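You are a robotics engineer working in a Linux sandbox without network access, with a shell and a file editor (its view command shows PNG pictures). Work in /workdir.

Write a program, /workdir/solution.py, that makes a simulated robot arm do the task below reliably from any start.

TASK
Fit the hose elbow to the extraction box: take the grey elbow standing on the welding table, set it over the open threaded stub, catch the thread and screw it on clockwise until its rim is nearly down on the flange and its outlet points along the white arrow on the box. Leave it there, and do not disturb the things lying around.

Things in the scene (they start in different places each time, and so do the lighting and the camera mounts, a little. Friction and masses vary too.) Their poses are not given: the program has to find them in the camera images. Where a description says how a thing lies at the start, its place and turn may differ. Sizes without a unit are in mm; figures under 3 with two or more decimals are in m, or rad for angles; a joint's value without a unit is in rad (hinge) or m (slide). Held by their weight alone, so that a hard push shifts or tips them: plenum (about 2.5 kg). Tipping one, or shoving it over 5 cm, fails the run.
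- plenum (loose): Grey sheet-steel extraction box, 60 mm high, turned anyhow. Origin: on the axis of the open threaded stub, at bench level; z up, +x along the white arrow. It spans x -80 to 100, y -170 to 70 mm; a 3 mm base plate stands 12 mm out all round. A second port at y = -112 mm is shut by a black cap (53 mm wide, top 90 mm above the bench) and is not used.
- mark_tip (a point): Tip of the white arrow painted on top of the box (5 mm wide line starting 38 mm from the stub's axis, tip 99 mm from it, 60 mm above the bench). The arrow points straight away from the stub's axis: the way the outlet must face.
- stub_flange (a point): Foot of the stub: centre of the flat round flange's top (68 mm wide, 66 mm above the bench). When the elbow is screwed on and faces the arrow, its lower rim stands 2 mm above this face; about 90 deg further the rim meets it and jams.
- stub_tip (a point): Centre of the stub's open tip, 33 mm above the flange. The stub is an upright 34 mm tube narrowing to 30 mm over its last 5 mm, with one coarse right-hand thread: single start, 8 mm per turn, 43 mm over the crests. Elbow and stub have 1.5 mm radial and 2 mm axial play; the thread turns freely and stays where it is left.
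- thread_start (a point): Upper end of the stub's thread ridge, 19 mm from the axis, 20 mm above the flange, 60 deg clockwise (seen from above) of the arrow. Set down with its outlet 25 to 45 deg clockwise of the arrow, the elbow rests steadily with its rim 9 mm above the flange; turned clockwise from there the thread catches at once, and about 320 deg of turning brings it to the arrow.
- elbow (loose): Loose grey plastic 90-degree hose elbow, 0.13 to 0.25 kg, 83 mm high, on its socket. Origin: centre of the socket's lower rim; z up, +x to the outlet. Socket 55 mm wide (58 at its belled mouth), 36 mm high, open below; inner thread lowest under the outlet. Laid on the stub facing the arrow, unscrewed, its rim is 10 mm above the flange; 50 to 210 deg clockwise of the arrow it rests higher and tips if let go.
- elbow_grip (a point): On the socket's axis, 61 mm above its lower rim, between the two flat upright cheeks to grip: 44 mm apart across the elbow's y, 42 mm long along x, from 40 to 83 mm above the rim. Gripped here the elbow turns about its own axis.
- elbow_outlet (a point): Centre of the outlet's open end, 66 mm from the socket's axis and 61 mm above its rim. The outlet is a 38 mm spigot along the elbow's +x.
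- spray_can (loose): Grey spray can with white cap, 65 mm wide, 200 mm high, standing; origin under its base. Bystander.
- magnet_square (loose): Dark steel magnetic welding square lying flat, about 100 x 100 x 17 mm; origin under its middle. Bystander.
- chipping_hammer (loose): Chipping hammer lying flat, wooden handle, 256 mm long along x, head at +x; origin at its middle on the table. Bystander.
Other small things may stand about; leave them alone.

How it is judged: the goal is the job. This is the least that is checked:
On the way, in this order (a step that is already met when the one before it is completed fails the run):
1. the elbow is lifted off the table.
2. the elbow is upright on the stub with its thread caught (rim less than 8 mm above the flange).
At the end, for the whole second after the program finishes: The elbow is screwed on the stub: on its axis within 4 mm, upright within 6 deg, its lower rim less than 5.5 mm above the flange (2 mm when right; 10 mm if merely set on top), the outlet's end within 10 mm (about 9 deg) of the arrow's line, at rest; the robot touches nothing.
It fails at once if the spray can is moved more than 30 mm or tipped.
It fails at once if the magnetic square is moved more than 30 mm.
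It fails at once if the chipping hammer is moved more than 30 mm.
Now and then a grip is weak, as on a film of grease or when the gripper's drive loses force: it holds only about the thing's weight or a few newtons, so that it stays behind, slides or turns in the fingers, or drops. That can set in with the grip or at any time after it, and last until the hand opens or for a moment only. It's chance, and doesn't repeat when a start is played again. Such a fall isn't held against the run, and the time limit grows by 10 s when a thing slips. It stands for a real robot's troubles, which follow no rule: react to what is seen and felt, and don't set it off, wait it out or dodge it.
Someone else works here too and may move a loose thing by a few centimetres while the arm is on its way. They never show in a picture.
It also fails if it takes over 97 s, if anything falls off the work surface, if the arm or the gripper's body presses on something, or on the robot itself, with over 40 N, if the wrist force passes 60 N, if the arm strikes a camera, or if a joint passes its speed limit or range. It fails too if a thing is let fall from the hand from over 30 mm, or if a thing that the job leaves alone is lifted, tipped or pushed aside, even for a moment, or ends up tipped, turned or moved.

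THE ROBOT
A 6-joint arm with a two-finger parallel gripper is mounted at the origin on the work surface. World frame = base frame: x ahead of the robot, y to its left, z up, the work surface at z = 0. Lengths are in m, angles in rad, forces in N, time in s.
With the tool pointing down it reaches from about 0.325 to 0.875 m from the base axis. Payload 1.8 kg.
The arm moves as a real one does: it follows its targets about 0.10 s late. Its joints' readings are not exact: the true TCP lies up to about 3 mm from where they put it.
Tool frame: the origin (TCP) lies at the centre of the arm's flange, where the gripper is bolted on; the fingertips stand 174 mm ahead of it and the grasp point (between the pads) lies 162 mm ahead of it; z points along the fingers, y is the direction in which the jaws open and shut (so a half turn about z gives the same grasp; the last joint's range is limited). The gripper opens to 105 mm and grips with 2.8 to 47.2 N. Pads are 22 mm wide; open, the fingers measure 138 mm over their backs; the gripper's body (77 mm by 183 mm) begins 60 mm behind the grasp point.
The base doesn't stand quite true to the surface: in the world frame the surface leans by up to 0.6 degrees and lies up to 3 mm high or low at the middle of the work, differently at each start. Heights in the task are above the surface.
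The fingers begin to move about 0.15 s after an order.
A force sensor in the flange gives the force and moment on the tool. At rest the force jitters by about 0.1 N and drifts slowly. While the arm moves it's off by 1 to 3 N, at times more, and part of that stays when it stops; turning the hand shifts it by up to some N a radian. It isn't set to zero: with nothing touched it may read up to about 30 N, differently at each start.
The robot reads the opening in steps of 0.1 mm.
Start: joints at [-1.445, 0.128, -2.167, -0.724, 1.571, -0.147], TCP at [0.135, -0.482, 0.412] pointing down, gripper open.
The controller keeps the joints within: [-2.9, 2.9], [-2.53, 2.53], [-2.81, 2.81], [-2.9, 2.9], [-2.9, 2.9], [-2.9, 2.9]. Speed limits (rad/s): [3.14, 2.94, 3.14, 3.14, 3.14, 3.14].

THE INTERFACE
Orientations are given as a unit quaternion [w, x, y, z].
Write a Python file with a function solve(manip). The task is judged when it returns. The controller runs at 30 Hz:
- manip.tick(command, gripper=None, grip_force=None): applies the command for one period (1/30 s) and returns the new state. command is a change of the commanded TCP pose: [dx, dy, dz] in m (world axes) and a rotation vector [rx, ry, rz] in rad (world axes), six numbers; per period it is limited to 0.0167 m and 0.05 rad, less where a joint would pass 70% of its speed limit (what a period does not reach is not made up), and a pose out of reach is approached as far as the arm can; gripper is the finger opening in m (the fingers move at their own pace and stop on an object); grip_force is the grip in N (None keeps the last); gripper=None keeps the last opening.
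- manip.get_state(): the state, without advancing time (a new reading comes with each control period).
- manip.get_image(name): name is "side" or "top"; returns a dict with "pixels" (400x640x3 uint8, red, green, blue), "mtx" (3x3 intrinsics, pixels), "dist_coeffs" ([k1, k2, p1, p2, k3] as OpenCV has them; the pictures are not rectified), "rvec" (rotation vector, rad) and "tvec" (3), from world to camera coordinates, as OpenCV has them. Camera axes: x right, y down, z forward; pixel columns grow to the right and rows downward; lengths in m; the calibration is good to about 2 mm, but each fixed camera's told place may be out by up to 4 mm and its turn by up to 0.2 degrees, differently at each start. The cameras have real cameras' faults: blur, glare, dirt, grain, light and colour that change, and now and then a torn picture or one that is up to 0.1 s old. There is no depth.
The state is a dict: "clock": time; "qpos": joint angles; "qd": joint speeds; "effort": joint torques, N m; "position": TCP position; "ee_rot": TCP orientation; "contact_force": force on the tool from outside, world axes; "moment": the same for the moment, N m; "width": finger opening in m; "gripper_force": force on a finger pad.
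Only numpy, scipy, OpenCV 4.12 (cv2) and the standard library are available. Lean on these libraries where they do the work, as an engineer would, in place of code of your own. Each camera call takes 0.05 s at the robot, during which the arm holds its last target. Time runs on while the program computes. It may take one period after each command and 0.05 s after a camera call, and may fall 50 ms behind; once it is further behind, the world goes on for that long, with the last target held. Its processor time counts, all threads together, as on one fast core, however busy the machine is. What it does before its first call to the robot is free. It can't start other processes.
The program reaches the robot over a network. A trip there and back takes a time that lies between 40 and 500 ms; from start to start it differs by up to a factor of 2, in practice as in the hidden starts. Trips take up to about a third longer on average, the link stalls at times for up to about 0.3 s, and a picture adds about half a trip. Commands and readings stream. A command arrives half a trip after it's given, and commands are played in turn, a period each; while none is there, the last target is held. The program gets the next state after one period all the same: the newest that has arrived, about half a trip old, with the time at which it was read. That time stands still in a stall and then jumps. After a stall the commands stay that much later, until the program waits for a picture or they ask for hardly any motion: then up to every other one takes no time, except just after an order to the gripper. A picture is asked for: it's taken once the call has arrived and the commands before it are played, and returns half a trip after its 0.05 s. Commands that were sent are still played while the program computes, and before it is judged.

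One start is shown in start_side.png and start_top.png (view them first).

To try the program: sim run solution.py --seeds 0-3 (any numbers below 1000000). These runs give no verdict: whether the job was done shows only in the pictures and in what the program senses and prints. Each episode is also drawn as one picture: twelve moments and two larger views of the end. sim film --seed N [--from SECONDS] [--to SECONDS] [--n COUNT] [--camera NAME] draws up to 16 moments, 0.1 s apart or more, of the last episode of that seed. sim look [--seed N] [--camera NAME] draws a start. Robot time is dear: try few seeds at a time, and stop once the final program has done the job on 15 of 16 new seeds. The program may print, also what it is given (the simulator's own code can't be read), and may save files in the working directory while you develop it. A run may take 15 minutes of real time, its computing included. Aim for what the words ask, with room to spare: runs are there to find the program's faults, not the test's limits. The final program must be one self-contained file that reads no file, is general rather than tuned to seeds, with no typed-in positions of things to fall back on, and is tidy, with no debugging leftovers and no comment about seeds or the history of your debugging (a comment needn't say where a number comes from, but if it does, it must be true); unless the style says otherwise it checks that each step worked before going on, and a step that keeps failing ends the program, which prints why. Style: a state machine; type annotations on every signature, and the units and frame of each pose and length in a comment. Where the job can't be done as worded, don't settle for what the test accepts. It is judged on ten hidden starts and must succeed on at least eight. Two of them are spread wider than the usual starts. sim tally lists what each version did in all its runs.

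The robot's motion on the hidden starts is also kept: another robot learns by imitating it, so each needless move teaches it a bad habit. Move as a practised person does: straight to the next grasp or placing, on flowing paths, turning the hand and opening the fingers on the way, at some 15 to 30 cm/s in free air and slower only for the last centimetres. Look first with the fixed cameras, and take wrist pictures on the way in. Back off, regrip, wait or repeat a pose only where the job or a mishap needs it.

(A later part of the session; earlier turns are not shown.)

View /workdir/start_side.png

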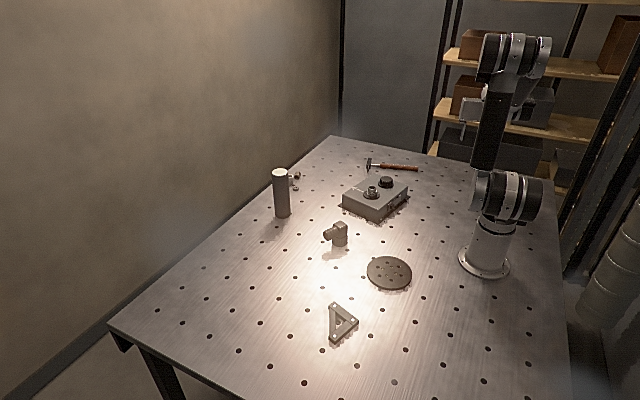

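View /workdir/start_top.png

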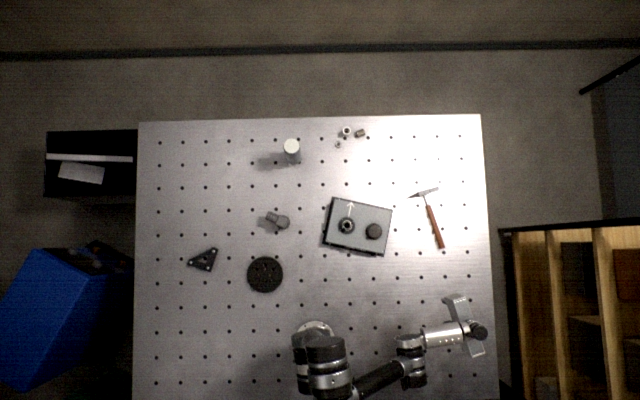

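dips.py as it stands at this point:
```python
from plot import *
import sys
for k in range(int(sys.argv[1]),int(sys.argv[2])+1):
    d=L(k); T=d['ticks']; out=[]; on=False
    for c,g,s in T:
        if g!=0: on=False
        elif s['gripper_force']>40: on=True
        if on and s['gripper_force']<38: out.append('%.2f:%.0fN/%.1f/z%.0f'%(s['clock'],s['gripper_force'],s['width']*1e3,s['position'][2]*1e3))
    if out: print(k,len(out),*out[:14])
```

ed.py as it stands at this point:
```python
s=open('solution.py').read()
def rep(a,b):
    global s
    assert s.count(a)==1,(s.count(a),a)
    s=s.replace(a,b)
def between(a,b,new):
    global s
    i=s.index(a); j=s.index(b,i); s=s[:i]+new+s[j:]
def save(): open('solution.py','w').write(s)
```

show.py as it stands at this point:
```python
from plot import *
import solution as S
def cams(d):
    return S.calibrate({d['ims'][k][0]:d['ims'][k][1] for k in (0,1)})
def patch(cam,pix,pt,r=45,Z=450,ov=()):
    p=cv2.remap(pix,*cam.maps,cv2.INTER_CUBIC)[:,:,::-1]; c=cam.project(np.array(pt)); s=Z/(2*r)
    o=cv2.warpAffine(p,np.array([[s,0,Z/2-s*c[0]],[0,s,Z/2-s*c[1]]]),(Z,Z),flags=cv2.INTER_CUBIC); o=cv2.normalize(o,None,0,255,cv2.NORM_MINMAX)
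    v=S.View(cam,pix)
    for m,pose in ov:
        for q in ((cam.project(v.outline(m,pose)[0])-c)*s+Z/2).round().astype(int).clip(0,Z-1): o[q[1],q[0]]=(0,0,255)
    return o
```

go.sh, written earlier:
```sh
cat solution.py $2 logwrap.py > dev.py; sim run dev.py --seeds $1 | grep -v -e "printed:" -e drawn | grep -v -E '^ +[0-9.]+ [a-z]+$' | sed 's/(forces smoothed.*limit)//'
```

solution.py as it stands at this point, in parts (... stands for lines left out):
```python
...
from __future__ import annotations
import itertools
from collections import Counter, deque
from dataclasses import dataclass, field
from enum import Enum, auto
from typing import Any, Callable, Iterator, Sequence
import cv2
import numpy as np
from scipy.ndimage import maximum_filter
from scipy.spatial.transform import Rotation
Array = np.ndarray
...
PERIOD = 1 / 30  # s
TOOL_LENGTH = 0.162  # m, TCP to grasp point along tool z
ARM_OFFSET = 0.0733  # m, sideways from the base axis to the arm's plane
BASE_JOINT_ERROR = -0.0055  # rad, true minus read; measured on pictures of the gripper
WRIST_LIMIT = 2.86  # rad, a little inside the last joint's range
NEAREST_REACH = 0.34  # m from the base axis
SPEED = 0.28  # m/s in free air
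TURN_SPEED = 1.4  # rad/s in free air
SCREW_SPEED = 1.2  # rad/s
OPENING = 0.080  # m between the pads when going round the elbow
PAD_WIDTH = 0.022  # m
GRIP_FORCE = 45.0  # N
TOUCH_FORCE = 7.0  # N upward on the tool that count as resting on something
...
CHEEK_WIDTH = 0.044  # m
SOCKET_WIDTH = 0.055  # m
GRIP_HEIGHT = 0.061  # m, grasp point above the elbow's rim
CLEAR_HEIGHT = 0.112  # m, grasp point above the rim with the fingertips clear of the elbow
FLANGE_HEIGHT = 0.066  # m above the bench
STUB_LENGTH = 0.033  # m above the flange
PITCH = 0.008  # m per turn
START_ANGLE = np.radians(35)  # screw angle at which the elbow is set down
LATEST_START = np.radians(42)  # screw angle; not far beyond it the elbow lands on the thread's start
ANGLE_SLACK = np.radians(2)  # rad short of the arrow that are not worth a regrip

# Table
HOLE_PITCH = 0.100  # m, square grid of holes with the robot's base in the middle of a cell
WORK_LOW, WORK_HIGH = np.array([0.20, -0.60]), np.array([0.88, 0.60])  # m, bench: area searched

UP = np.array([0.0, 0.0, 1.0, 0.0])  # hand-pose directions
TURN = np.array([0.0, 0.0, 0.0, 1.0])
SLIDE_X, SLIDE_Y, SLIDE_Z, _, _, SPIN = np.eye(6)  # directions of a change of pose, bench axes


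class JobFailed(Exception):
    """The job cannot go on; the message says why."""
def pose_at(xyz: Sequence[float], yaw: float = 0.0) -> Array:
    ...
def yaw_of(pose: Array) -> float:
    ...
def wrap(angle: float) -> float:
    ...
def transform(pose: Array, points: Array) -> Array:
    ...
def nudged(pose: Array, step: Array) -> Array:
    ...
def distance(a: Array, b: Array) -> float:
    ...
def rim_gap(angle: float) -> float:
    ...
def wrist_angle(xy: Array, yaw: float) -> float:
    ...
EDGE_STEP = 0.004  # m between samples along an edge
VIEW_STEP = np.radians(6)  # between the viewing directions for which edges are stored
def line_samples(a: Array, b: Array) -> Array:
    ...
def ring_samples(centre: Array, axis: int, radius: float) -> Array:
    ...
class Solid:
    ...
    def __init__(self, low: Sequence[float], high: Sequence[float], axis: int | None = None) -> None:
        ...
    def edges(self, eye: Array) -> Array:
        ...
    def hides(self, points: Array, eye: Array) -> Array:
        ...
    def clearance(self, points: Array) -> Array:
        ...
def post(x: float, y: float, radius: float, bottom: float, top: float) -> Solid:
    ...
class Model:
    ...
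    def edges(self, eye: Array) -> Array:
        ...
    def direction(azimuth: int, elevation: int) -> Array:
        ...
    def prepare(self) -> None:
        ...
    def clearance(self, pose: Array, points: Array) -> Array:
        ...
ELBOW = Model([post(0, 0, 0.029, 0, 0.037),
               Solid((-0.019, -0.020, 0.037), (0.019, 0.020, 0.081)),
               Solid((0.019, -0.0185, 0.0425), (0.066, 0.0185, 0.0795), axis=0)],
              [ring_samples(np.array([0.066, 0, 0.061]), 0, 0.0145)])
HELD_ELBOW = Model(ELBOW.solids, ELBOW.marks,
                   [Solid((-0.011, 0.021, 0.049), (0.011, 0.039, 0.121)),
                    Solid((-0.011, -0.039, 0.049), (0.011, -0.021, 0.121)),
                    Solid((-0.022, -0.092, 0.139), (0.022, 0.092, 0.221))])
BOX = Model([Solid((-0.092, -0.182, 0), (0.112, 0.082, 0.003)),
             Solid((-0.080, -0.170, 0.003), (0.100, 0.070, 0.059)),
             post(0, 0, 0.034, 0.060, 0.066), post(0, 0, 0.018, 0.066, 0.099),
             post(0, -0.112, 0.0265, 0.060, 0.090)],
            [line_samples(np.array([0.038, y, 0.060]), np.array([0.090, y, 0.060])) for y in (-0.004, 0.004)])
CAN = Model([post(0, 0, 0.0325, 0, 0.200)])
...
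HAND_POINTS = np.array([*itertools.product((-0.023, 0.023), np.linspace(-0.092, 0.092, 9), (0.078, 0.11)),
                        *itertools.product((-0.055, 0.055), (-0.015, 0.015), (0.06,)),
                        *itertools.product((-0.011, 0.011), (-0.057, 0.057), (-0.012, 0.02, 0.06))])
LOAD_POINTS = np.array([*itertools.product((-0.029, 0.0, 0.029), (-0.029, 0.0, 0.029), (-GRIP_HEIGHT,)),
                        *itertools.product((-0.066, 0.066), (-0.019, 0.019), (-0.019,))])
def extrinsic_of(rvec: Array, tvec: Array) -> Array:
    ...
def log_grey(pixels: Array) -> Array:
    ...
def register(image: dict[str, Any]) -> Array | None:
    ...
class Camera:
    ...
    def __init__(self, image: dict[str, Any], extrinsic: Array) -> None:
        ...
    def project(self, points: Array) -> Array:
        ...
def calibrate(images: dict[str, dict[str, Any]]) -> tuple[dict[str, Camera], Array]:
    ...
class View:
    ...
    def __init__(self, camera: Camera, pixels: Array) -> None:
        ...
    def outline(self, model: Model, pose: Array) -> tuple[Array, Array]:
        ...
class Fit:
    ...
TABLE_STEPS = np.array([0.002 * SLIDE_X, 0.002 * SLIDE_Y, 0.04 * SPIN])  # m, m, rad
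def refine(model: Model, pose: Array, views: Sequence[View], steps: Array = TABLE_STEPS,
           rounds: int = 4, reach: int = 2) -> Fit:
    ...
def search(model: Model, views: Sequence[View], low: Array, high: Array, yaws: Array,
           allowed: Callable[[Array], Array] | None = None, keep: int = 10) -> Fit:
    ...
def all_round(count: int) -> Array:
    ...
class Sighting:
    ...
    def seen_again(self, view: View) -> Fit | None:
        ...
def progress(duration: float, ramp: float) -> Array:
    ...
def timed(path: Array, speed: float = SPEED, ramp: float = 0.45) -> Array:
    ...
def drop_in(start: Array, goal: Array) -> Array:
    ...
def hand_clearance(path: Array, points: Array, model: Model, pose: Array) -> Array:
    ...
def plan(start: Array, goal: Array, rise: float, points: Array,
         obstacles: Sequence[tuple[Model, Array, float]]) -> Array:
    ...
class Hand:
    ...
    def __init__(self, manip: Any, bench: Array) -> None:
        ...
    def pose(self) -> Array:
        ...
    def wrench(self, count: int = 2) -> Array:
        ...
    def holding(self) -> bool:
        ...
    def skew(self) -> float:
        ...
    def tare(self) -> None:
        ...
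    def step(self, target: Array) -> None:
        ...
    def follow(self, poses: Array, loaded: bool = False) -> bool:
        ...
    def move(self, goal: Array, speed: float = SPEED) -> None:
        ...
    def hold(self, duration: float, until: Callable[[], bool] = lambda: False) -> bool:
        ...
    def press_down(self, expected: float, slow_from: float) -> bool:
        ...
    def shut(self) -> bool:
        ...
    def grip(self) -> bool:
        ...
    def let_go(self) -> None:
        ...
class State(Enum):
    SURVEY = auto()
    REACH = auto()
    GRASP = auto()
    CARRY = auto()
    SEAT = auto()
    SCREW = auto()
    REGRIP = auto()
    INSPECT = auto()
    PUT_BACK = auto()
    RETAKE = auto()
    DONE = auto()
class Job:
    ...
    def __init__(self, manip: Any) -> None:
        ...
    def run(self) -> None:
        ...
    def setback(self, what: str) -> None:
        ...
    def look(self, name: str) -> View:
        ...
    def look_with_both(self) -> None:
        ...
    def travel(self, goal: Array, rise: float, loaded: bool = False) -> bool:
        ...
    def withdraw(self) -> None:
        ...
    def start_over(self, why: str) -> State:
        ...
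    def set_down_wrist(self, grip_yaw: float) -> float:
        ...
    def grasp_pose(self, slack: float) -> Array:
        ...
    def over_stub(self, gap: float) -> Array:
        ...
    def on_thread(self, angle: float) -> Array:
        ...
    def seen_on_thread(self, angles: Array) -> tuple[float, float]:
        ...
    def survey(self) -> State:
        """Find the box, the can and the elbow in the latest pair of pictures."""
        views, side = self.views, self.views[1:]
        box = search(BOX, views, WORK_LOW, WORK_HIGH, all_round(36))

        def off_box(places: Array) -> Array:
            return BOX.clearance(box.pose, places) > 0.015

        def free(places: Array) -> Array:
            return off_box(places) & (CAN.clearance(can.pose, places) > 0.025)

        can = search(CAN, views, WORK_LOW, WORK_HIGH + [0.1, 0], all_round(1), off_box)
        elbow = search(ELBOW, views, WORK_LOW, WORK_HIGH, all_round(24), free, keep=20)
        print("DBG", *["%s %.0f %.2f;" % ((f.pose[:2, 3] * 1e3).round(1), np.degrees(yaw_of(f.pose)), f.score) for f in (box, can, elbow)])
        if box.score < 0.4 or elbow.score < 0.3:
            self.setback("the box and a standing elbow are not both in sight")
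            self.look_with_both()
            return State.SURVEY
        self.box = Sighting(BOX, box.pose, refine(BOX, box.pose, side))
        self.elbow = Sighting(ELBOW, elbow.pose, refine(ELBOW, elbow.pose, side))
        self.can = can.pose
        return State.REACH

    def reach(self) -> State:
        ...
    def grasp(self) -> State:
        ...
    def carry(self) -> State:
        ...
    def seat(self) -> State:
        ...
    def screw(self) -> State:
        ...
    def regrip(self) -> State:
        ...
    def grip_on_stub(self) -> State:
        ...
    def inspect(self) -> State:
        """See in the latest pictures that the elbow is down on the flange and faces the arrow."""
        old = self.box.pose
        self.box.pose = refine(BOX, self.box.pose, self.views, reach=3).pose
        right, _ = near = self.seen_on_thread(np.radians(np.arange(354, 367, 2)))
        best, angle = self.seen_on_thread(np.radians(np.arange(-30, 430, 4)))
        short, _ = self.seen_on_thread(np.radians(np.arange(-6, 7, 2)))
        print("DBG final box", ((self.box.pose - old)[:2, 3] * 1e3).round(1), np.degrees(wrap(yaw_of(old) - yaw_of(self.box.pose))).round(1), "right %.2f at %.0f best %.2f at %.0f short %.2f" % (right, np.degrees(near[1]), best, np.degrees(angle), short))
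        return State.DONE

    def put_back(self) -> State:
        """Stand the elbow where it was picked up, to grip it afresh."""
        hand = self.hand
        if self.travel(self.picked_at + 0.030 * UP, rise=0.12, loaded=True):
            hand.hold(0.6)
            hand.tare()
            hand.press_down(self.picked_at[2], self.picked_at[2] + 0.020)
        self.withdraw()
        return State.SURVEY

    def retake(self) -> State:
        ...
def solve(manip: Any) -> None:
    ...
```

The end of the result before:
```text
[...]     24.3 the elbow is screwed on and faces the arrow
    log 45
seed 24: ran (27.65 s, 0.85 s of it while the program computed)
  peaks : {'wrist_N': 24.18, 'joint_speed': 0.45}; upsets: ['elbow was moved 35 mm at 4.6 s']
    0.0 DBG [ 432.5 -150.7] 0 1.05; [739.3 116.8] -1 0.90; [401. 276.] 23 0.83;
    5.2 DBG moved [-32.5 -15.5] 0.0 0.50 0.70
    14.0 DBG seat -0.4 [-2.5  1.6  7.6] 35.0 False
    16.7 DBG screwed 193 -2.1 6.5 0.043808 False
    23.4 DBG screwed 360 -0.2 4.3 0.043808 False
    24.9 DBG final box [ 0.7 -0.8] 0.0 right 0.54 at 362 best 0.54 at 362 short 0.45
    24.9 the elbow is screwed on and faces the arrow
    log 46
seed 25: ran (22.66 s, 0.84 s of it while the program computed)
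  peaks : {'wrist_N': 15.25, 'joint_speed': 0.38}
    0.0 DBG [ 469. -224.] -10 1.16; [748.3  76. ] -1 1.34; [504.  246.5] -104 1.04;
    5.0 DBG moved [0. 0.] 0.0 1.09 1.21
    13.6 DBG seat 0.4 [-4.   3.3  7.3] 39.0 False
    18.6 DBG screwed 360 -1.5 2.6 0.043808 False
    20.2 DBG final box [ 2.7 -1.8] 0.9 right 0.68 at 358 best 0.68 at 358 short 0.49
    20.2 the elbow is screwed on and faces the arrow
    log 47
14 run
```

```bash
cd /workdir; python3 dips.py 32 47; ls -t pics | head -3; cp pics/$(ls -t pics | grep _23.png | head -1) a.png
```

View /workdir/a.png

```text
35 2 8.65:25N/44.0/z354 8.68:14N/44.0/z354
38 1 12.49:23N/44.0/z314
film_96_25.png
film_96_24.png
film_96_23.png
```

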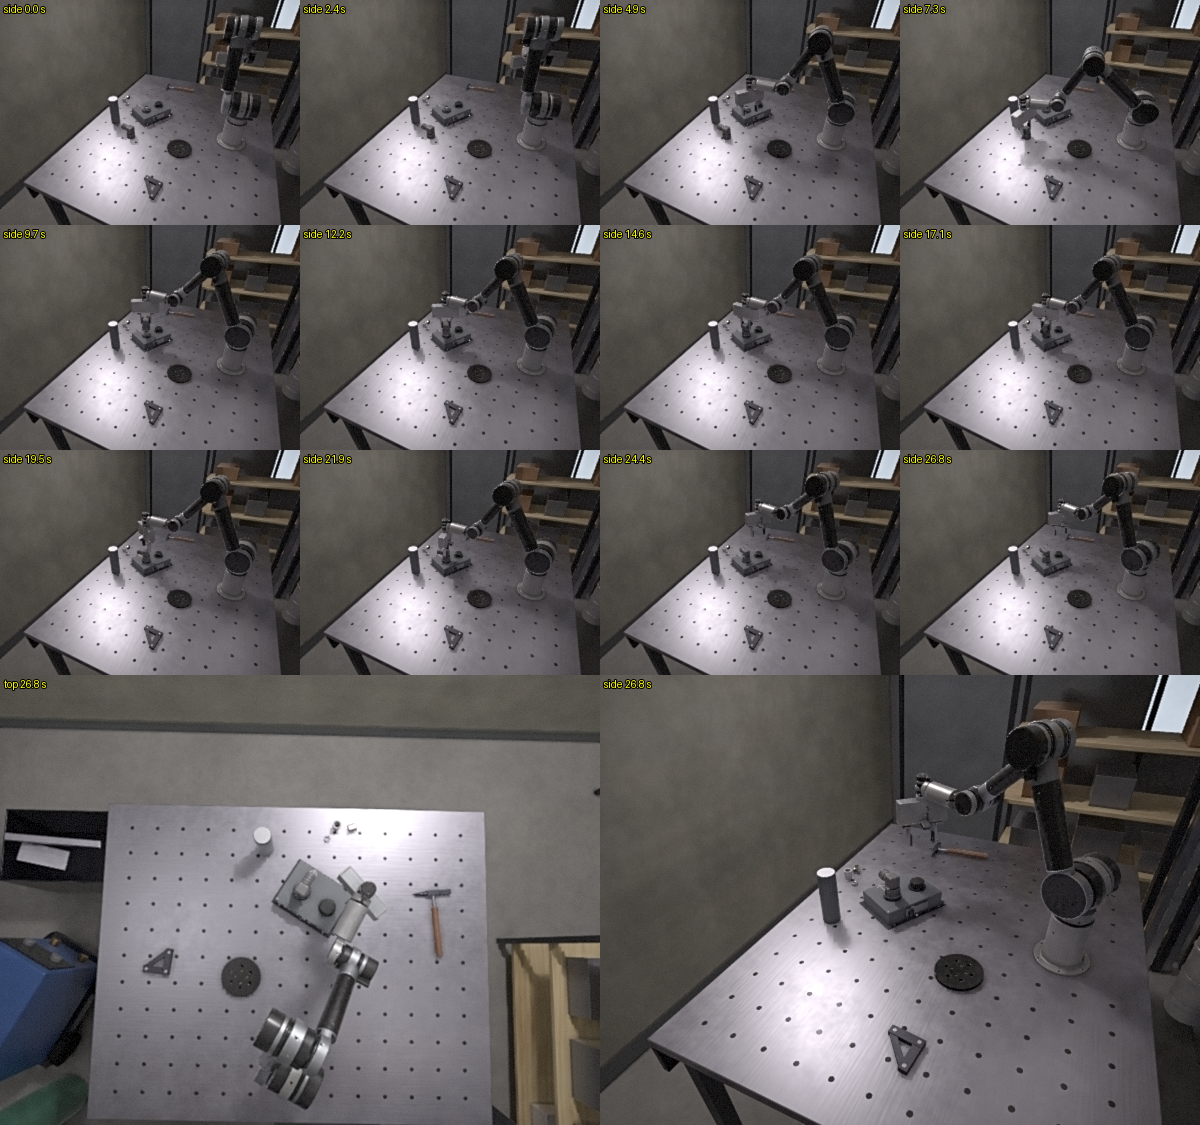

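```bash
cd /workdir; python3 - <<'E'
from ed import *
import ed
between("        old = self.box.pose\n        self.box.pose = refine","    def put_back",'''        self.box.pose = refine(BOX, self.box.pose, self.views, reach=3).pose
        right, _ = self.seen_on_thread(2 * np.pi + np.radians(np.arange(-4, 5, 2)))
        best, angle = self.seen_on_thread(THREAD_ANGLES)
        print("DBG final right %.2f best %.2f at %.0f" % (right, best, np.degrees(angle)))
        if best < MIN_ELBOW_SCORE:
            self.setback("the elbow is not seen on the stub")
            self.look_with_both()
            return State.SURVEY
        if best < 1.06 * right:
            return State.DONE
        self.setback(f"the elbow is not screwed to the arrow")
        self.angle = angle
        return State.RETAKE

''')
rep("\n# Table","THREAD_ANGLES = np.radians(np.arange(-150, 450, 4))  # screw angles at which it can sit on the stub\n\n# Table")
rep("UP = np.array","MIN_BOX_SCORE, MIN_ELBOW_SCORE = 0.35, 0.30  # edge scores below which a thing counts as not seen\n\nUP = np.array")
rep("if box.score < 0.4 or elbow.score < 0.3:","if box.score < MIN_BOX_SCORE or elbow.score < MIN_ELBOW_SCORE:")
save()
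E
cat > inj_drop.py <<'E'

import random as _r
_step=Hand.step; _I=dict(n=0,at=None)
def _s(self,t):
    if self.opening==0.0 and self.state['gripper_force']>30 or _I['n']:
        if _I['at'] is None: _I['at']=int(self.state['clock']*1e4+abs(t[0])*1e5)%55+12; print('drop at',_I['at'])
        _I['n']+=1
    if _I['at'] and _I['at']<=_I['n']<_I['at']+9:
        o=self.opening; self.opening=.047; _step(self,t); self.opening=o
    else: _step(self,t)
Hand.step=_s
_sv=Job.survey
def _sv2(self):
    r=_sv(self)
    return State.DONE if _I['n'] else r
Job.survey=_sv2
E
bash go.sh 26-33 inj_drop.py | grep -v -e peaks -e moved; python3 - <<'E'
from show import *
T=[]
for k in range(48,56):
    d=L(k); a=d['ims'][-2][1]['pixels'][120:300,200:420,::-1]; b=d['ims'][-1][1]['pixels'][140:320,230:450,::-1]
    T.append(cv2.resize(np.hstack([a,b]),None,fx=2.2,fy=2.2,interpolation=cv2.INTER_CUBIC))
cv2.imwrite('b.png',np.vstack([np.hstack(T[i:i+2]) for i in range(0,8,2)]))
E
```

View /workdir/b.png

```text
seed 26: ran (15.42 s, 1.48 s of it while the program computed)
    0.0 DBG [ 575.3 -226. ] 17 1.22; [747.3  73.3] -0 1.01; [487. 284.] -142 0.83;
    8.8 drop at 39
    11.1 the elbow slipped from the fingers
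    12.6 DBG [ 575.5 -226. ] 17 1.09; [747.   73.8] -1 1.04; [ 467.  -258.5] -71 0.40;
    12.6 the elbow is screwed on and faces the arrow
    log 50
seed 27: ran (13.87 s, 1.44 s of it while the program computed)
    0.0 DBG [534.8 -60.7] -14 1.21; [745.   92.8] -4 1.02; [592.5 152. ] 80 0.89;
    7.3 drop at 14
    9.0 the elbow slipped from the fingers
    10.6 DBG [534.8 -60.7] -14 0.97; [745.3  92.5] -14 1.00; [ 283. -185.] -20 0.45;
    10.6 the elbow is screwed on and faces the arrow
    log 48
seed 28: ran (13.3 s, 1.44 s of it while the program computed)
    0.0 DBG [536.  37.] -37 1.19; [744.5 108.3] -4 1.35; [368.3 269.3] 82 0.78;
    6.6 drop at 45
    9.1 the elbow slipped from the fingers
    10.6 DBG [536.3  37.3] -38 0.97; [744.5 108.3] -4 1.35; [ 200.  -156.2] -20 0.42;
    10.6 the elbow is screwed on and faces the arrow
    log 49
seed 29: ran (14.11 s, 1.4 s of it while the program computed)
    0.0 DBG [ 533.  -193.5] -19 1.08; [732.  120.8] 19 0.94; [540.3 272. ] 27 0.81;
    6.7 drop at 64
    9.7 the elbow slipped from the fingers
    11.3 DBG [ 532.8 -193.7] -19 1.03; [731.3 121.5] 19 1.03; [694.3  72. ] -144 0.35;
    11.3 the elbow is screwed on and faces the arrow
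    log 51
seed 30: ran (14.17 s, 1.48 s of it while the program computed)
    0.0 DBG [ 459.5 -183. ] 7 1.27; [744.5 125. ] -11 1.21; [458.8 347. ] 100 1.05;
    7.1 drop at 44
    9.6 the elbow slipped from the fingers
    11.2 DBG [ 459.8 -183.2] 7 1.14; [744.5 125. ] -11 1.22; [448.3  11.8] -65 0.58;
    11.2 the elbow is screwed on and faces the arrow
    log 52
seed 31: ran (14.04 s, 1.43 s of it while the program computed)
    0.0 DBG [ 504.  -144.7] -2 1.04; [731.3 106.8] -13 0.83; [566.3 287.8] -20 0.66;
    6.9 drop at 44
    9.3 the elbow slipped from the fingers
    11.3 DBG [ 504.3 -144.2] -2 0.99; [731.5 106.3] -15 0.85; [497.5 118. ] 106 0.47;
    11.3 the elbow is screwed on and faces the arrow
    log 53
seed 32: ran (14.47 s, 1.51 s of it while the program computed)
    0.0 DBG [ 474.5 -151. ] -14 1.26; [727.8 158.3] 2 1.21; [474.  214.3] -102 0.65;
    6.7 drop at 64
    10.0 the elbow slipped from the fingers
    11.5 DBG [ 474.8 -151.2] -14 1.15; [727.5 158.5] 2 1.16; [ 469. -355.] -159 0.44;
    11.5 the elbow is screwed on and faces the arrow
    log 55
seed 33: ran (13.35 s, 1.52 s of it while the program computed)
    0.0 DBG [ 494.3 -110. ] -20 1.30; [712.5  92. ] 1 0.92; [486.8 137.5] 111 0.80;
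    6.8 drop at 24
    8.7 the elbow slipped from the fingers
    10.2 DBG [ 494.3 -110.2] -20 0.93; [711.3  92. ] -1 0.95; [506.  26.] -121 0.48;
    10.2 the elbow is screwed on and faces the arrow
    log 54
8 run
```

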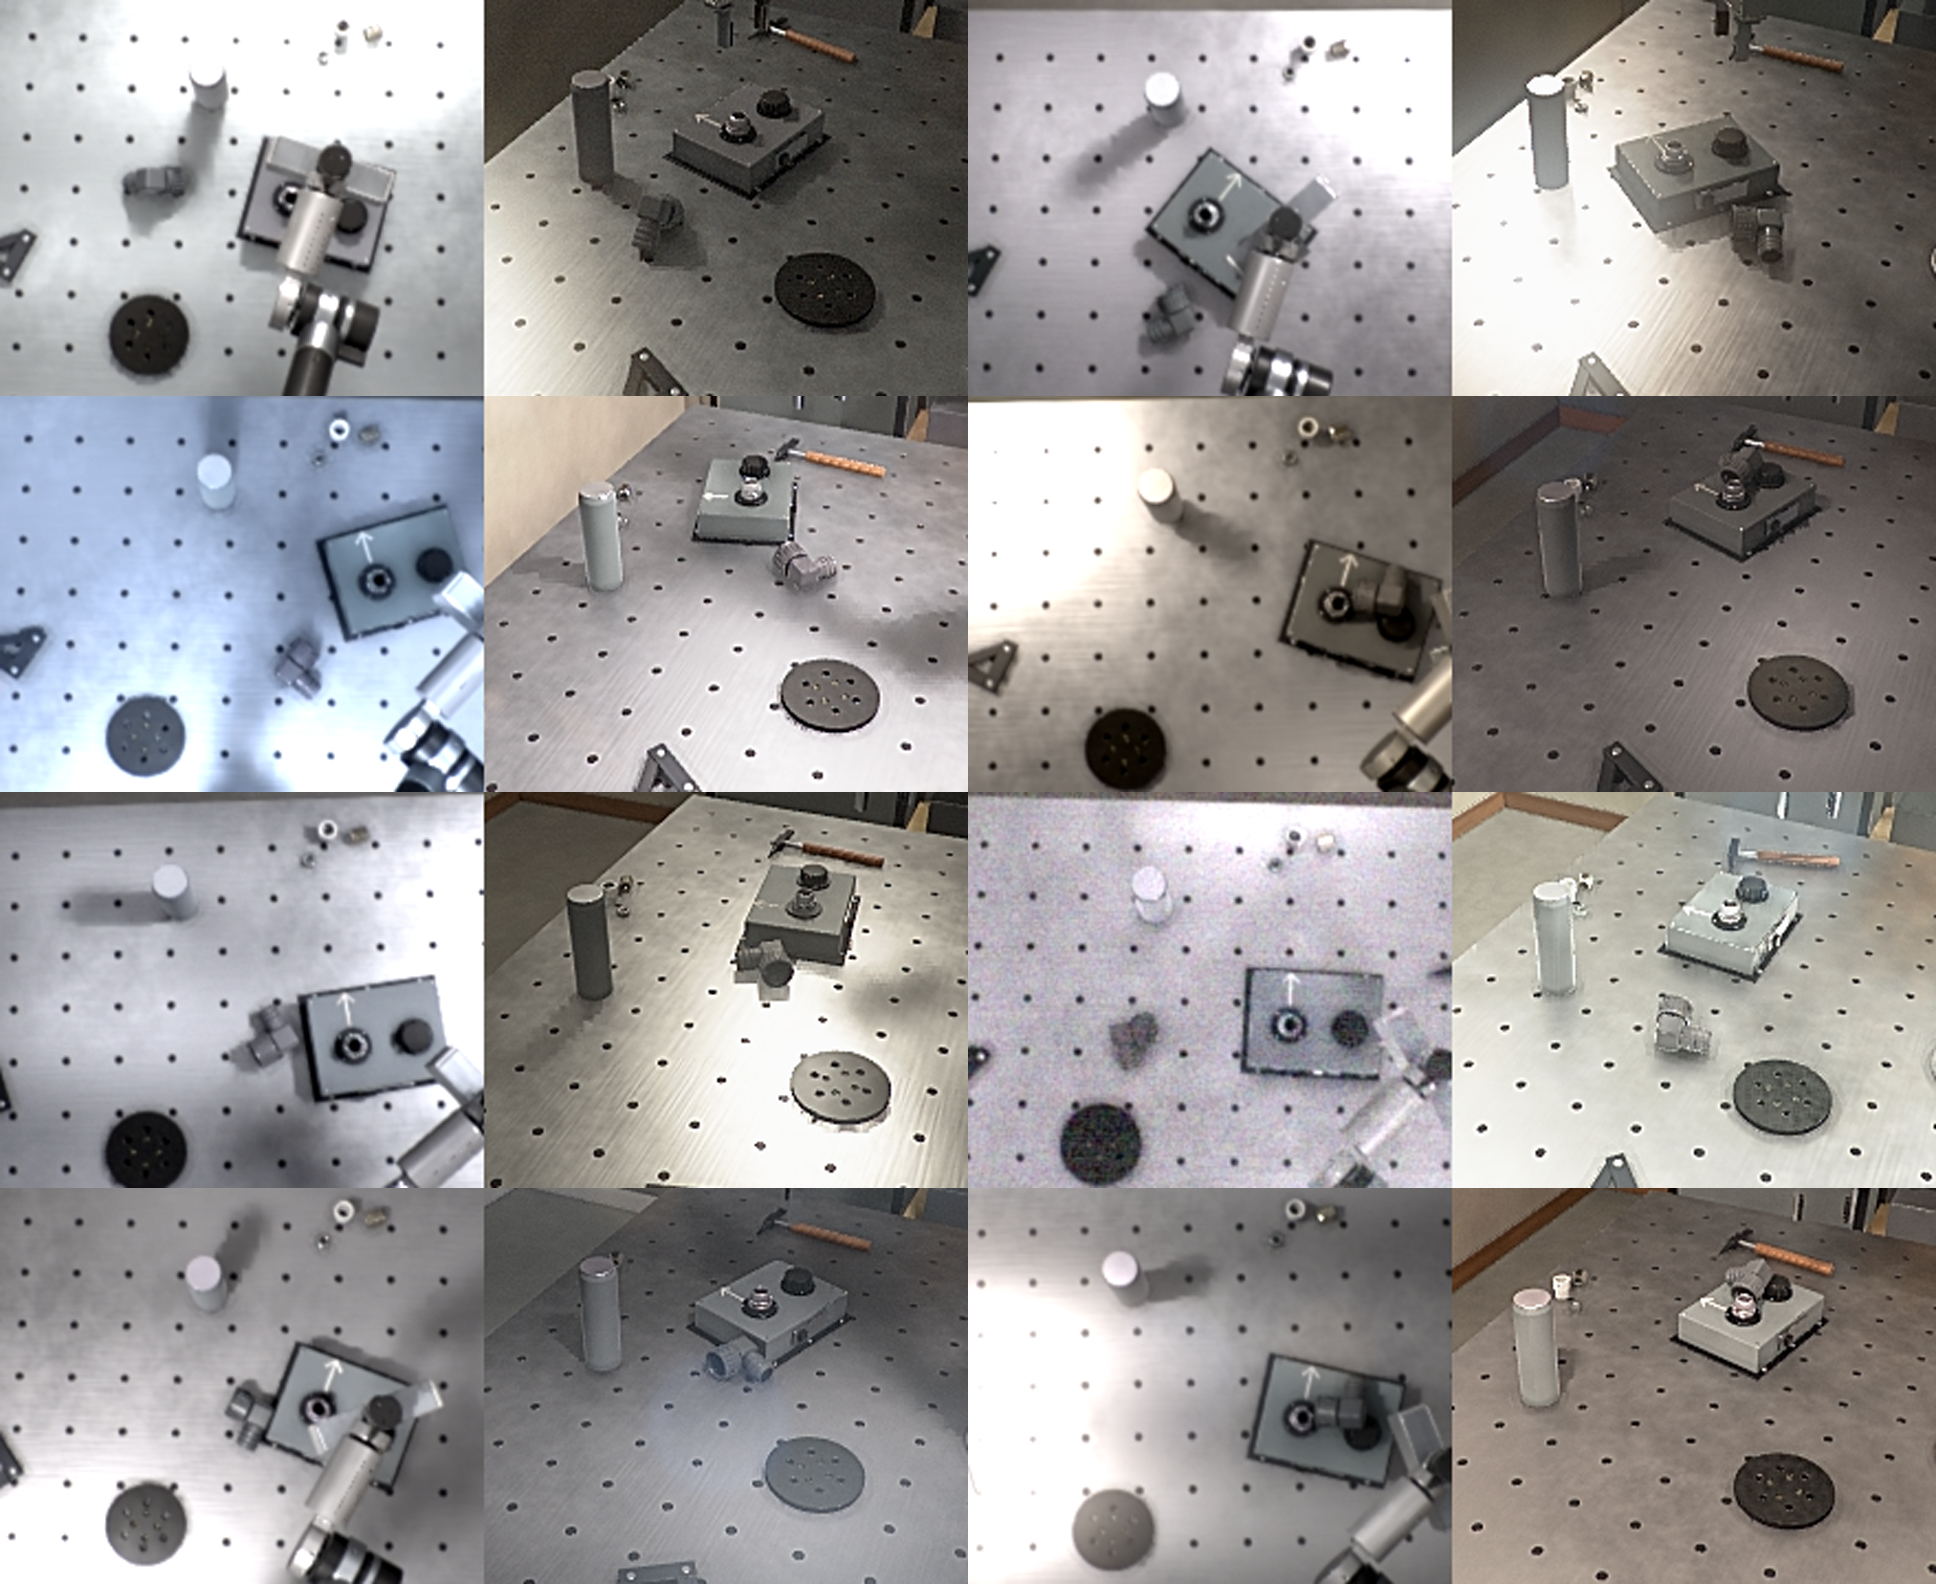

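```bash
cd /workdir; cat > t7.py <<'E'
from show import *
import re
np.set_printoptions(precision=1,suppress=True,linewidth=200)
bad=[]
for k in range(4,56):
    d=L(k); out=[]
    for cam in ('top','side'):
        ims=[x[1] for x in d['ims'] if x[0]==cam]; E=[S.register(i) for i in ims]
        P=np.array([[.55,-.15,.06],[.5,.3,.05]])
        px=[None if e is None else S.Camera(ims[0],e).project(P) for e in E]
        ref=np.median([p for p in px if p is not None],0)
        dv=[9 if p is None else np.abs(p-ref).max() for p in px]; out.append(np.round(dv,2))
        bad+=[(v,k,cam,i) for v,i in zip(dv,ims) if v>.4]
    if max(o.max() for o in out)>.3: print(k,*[list(map(float,o)) for o in out])
bad.sort(key=lambda b:-b[0]); print([(round(b[0],1),*b[1:3]) for b in bad])
if bad: 
    T=[b[3]['pixels'][:,:,::-1] for b in (bad*6)[:6]]; cv2.imwrite('b.png',np.vstack([np.hstack(T[:3]),np.hstack(T[3:])]))
class J(S.Job):
    def __init__(s): pass
for k in list(range(32,56)):
    d=L(k); C,b=cams(d); j=J(); m=re.search(r'\[(.*?)\] (\S+)',d['notes'][1][1]); e0=float(d['notes'][1][1].split()[-1][:-1])
    o=[]
    for ims in (d['ims'][:2],d['ims'][-2:]):
        j.views=[S.View(C[n],im['pixels']) for n,im,_,_ in ims]
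        j.box=S.Sighting(S.BOX,S.refine(S.BOX,S.pose_at([*np.array(m.group(1).split(),float)/1e3,0],np.radians(float(m.group(2)))),j.views).pose,None)
        s,a=j.seen_on_thread(S.THREAD_ANGLES); o+=['%.2f (%.2f) @%.0f'%(s,s/e0,np.degrees(a))]
    print(k,e0,'empty',o[0],'end',o[1])
E
OMP_NUM_THREADS=1 python3 t7.py
```

View /workdir/b.png

```text
numpy/_core/fromnumeric.py:3860: RuntimeWarning: Mean of empty slice.
  return _methods._mean(a, axis=axis, dtype=dtype,
numpy/_core/_methods.py:144: RuntimeWarning: invalid value encountered in scalar divide
  ret = ret.dtype.type(ret / rcount)
Traceback (most recent call last):
  File "/workdir/t7.py", line 14, in <module>
    if max(o.max() for o in out)>.3: print(k,*[list(map(float,o)) for o in out])
       ~~~^^^^^^^^^^^^^^^^^^^^^^
  File "/workdir/t7.py", line 14, in <genexpr>
    if max(o.max() for o in out)>.3: print(k,*[list(map(float,o)) for o in out])
           ~~~~~^^
ValueError: zero-size array to reduction operation maximum which has no identity
```

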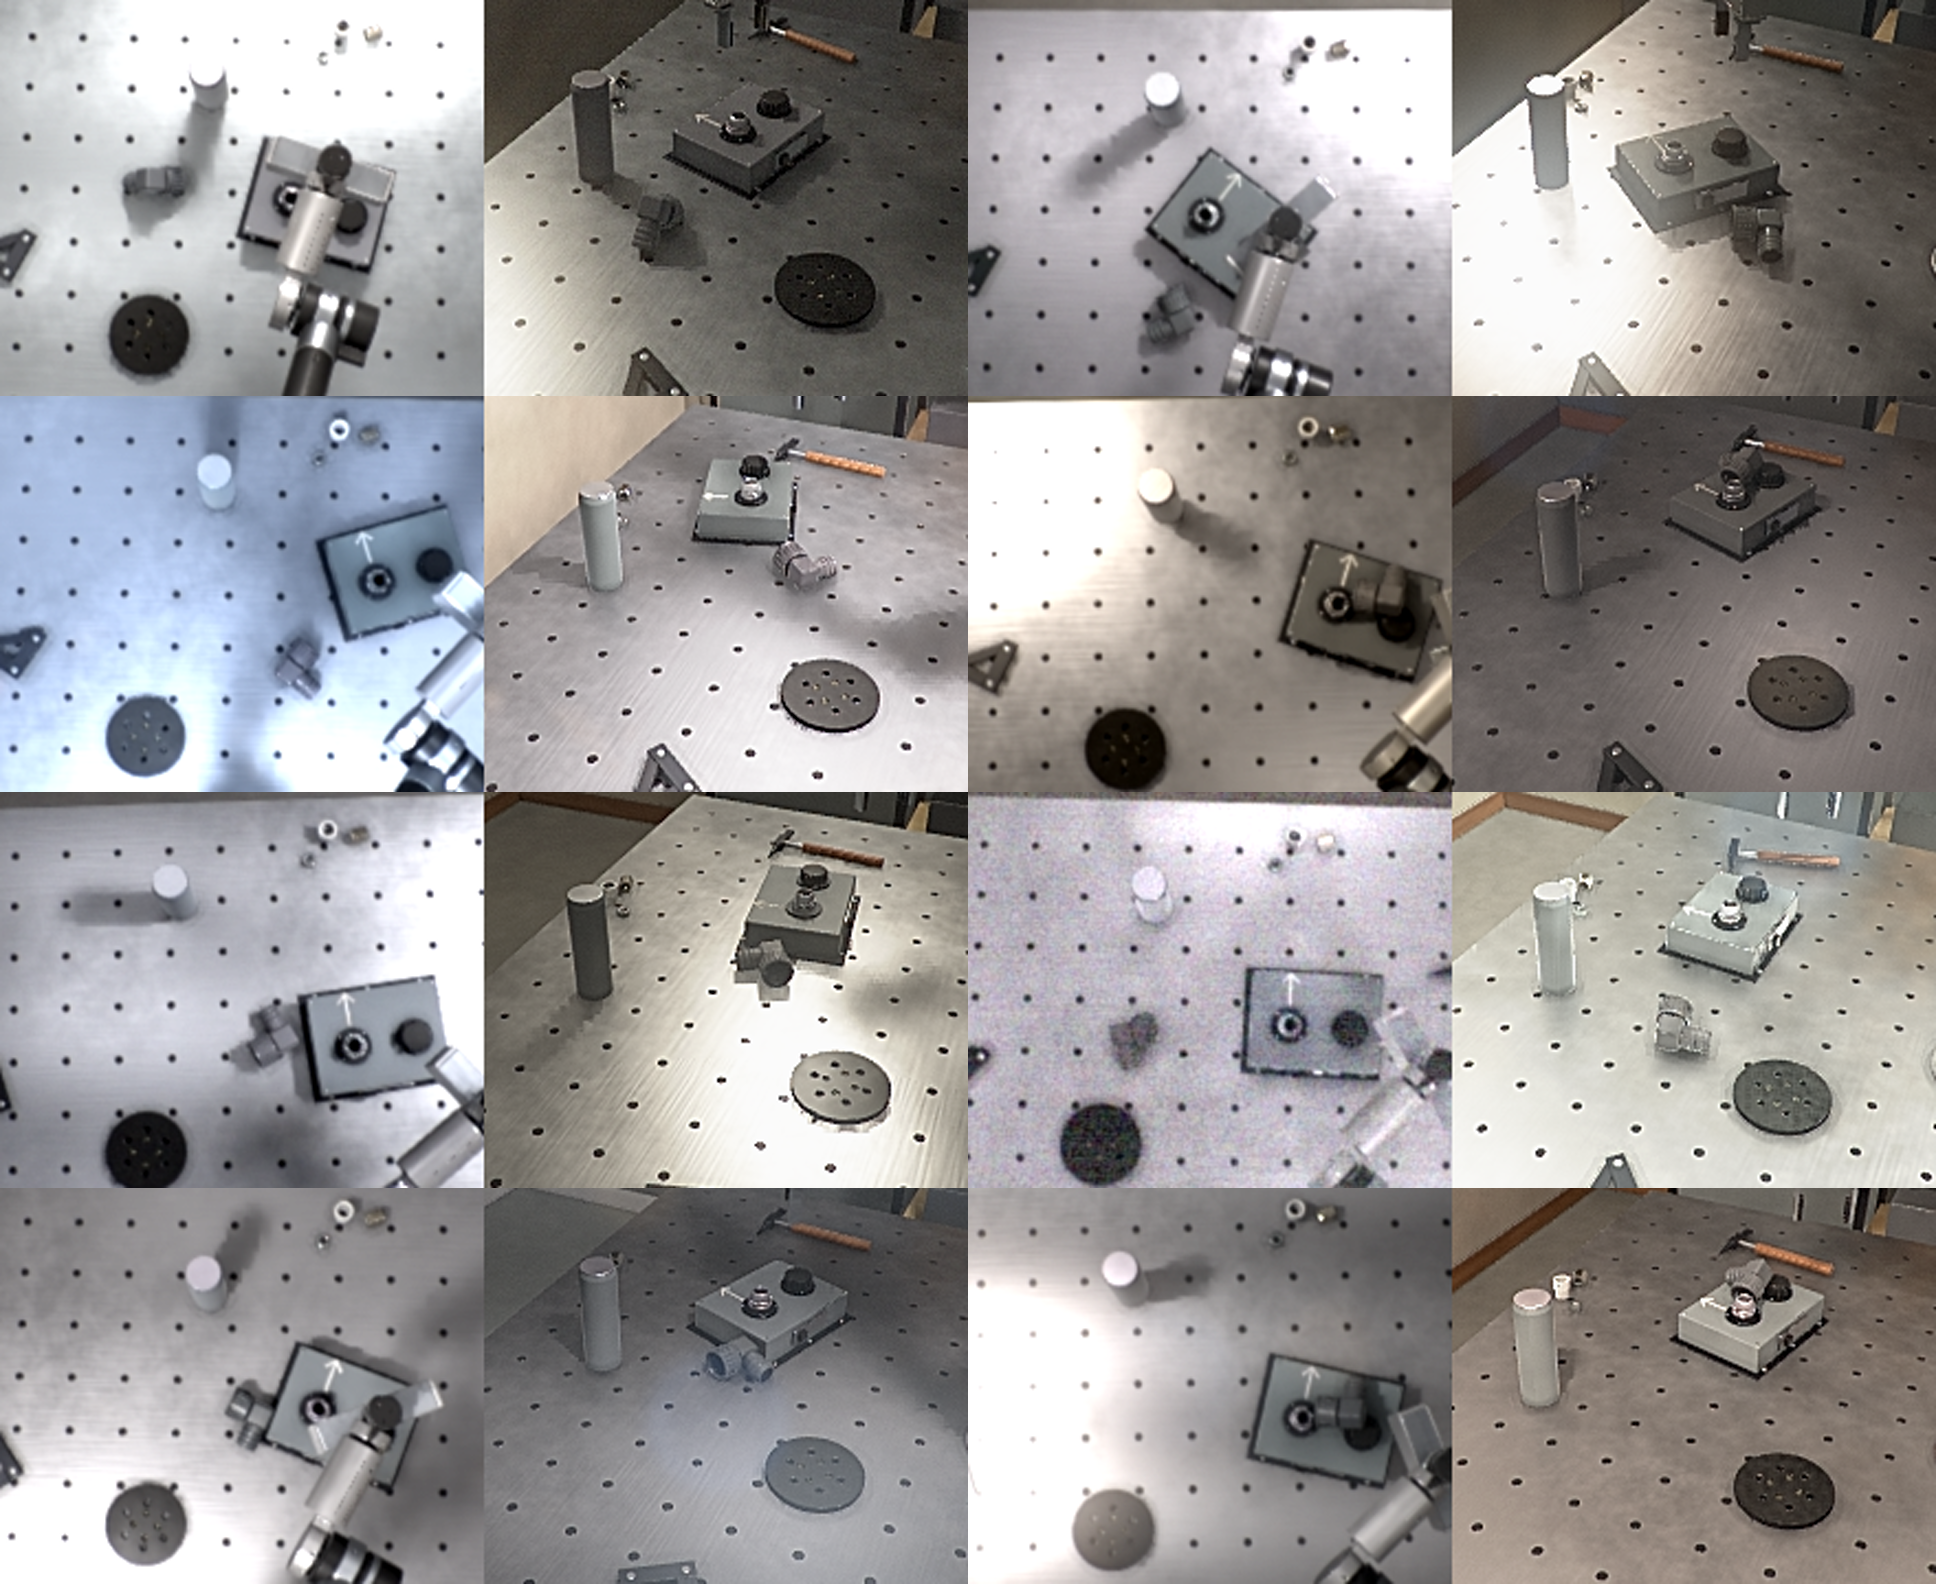

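```bash
cd /workdir; sed -i 's/^    d=L(k); out=\[\]/    d=L(k); out=[]\n    if not d["ims"]: continue/' t7.py; OMP_NUM_THREADS=1 python3 t7.py
```

View /workdir/b.png

```text
[]
32 0.63 empty 0.32 (0.51) @130 end 0.70 (1.12) @366
33 0.64 empty 0.29 (0.45) @118 end 0.59 (0.93) @362
34 1.02 empty 0.30 (0.30) @266 end 0.80 (0.79) @362
35 1.11 empty 0.21 (0.19) @290 end 0.74 (0.67) @362
36 0.82 empty 0.33 (0.41) @258 end 0.61 (0.75) @358
37 0.83 empty 0.31 (0.38) @-90 end 0.73 (0.88) @358
38 0.75 empty 0.53 (0.71) @-90 end 0.59 (0.78) @358
39 0.51 empty 0.52 (1.02) @-90 end 0.59 (1.16) @362
40 0.53 empty 0.32 (0.61) @262 end 0.49 (0.93) @358
41 0.84 empty 0.34 (0.41) @-90 end 0.71 (0.84) @362
42 0.84 empty 0.31 (0.36) @170 end 0.65 (0.77) @362
43 0.86 empty 0.34 (0.40) @366 end 0.67 (0.78) @362
44 0.69 empty 0.27 (0.40) @402 end 0.59 (0.85) @362
45 0.94 empty 0.26 (0.28) @-38 end 0.74 (0.78) @362
46 0.83 empty 0.30 (0.36) @142 end 0.54 (0.65) @362
47 1.04 empty 0.31 (0.30) @438 end 0.68 (0.65) @358
48 0.89 empty 0.35 (0.39) @-94 end 0.25 (0.28) @270
49 0.78 empty 0.29 (0.38) @-6 end 0.31 (0.40) @-6
50 0.83 empty 0.34 (0.40) @442 end 0.34 (0.41) @442
51 0.81 empty 0.30 (0.37) @90 end 0.43 (0.53) @62
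52 1.05 empty 0.30 (0.29) @-26 end 0.29 (0.27) @-26
53 0.66 empty 0.38 (0.58) @162 end 0.34 (0.52) @178
54 0.8 empty 0.48 (0.60) @266 end 0.38 (0.48) @266
55 0.65 empty 0.38 (0.58) @86 end 0.33 (0.51) @78
```

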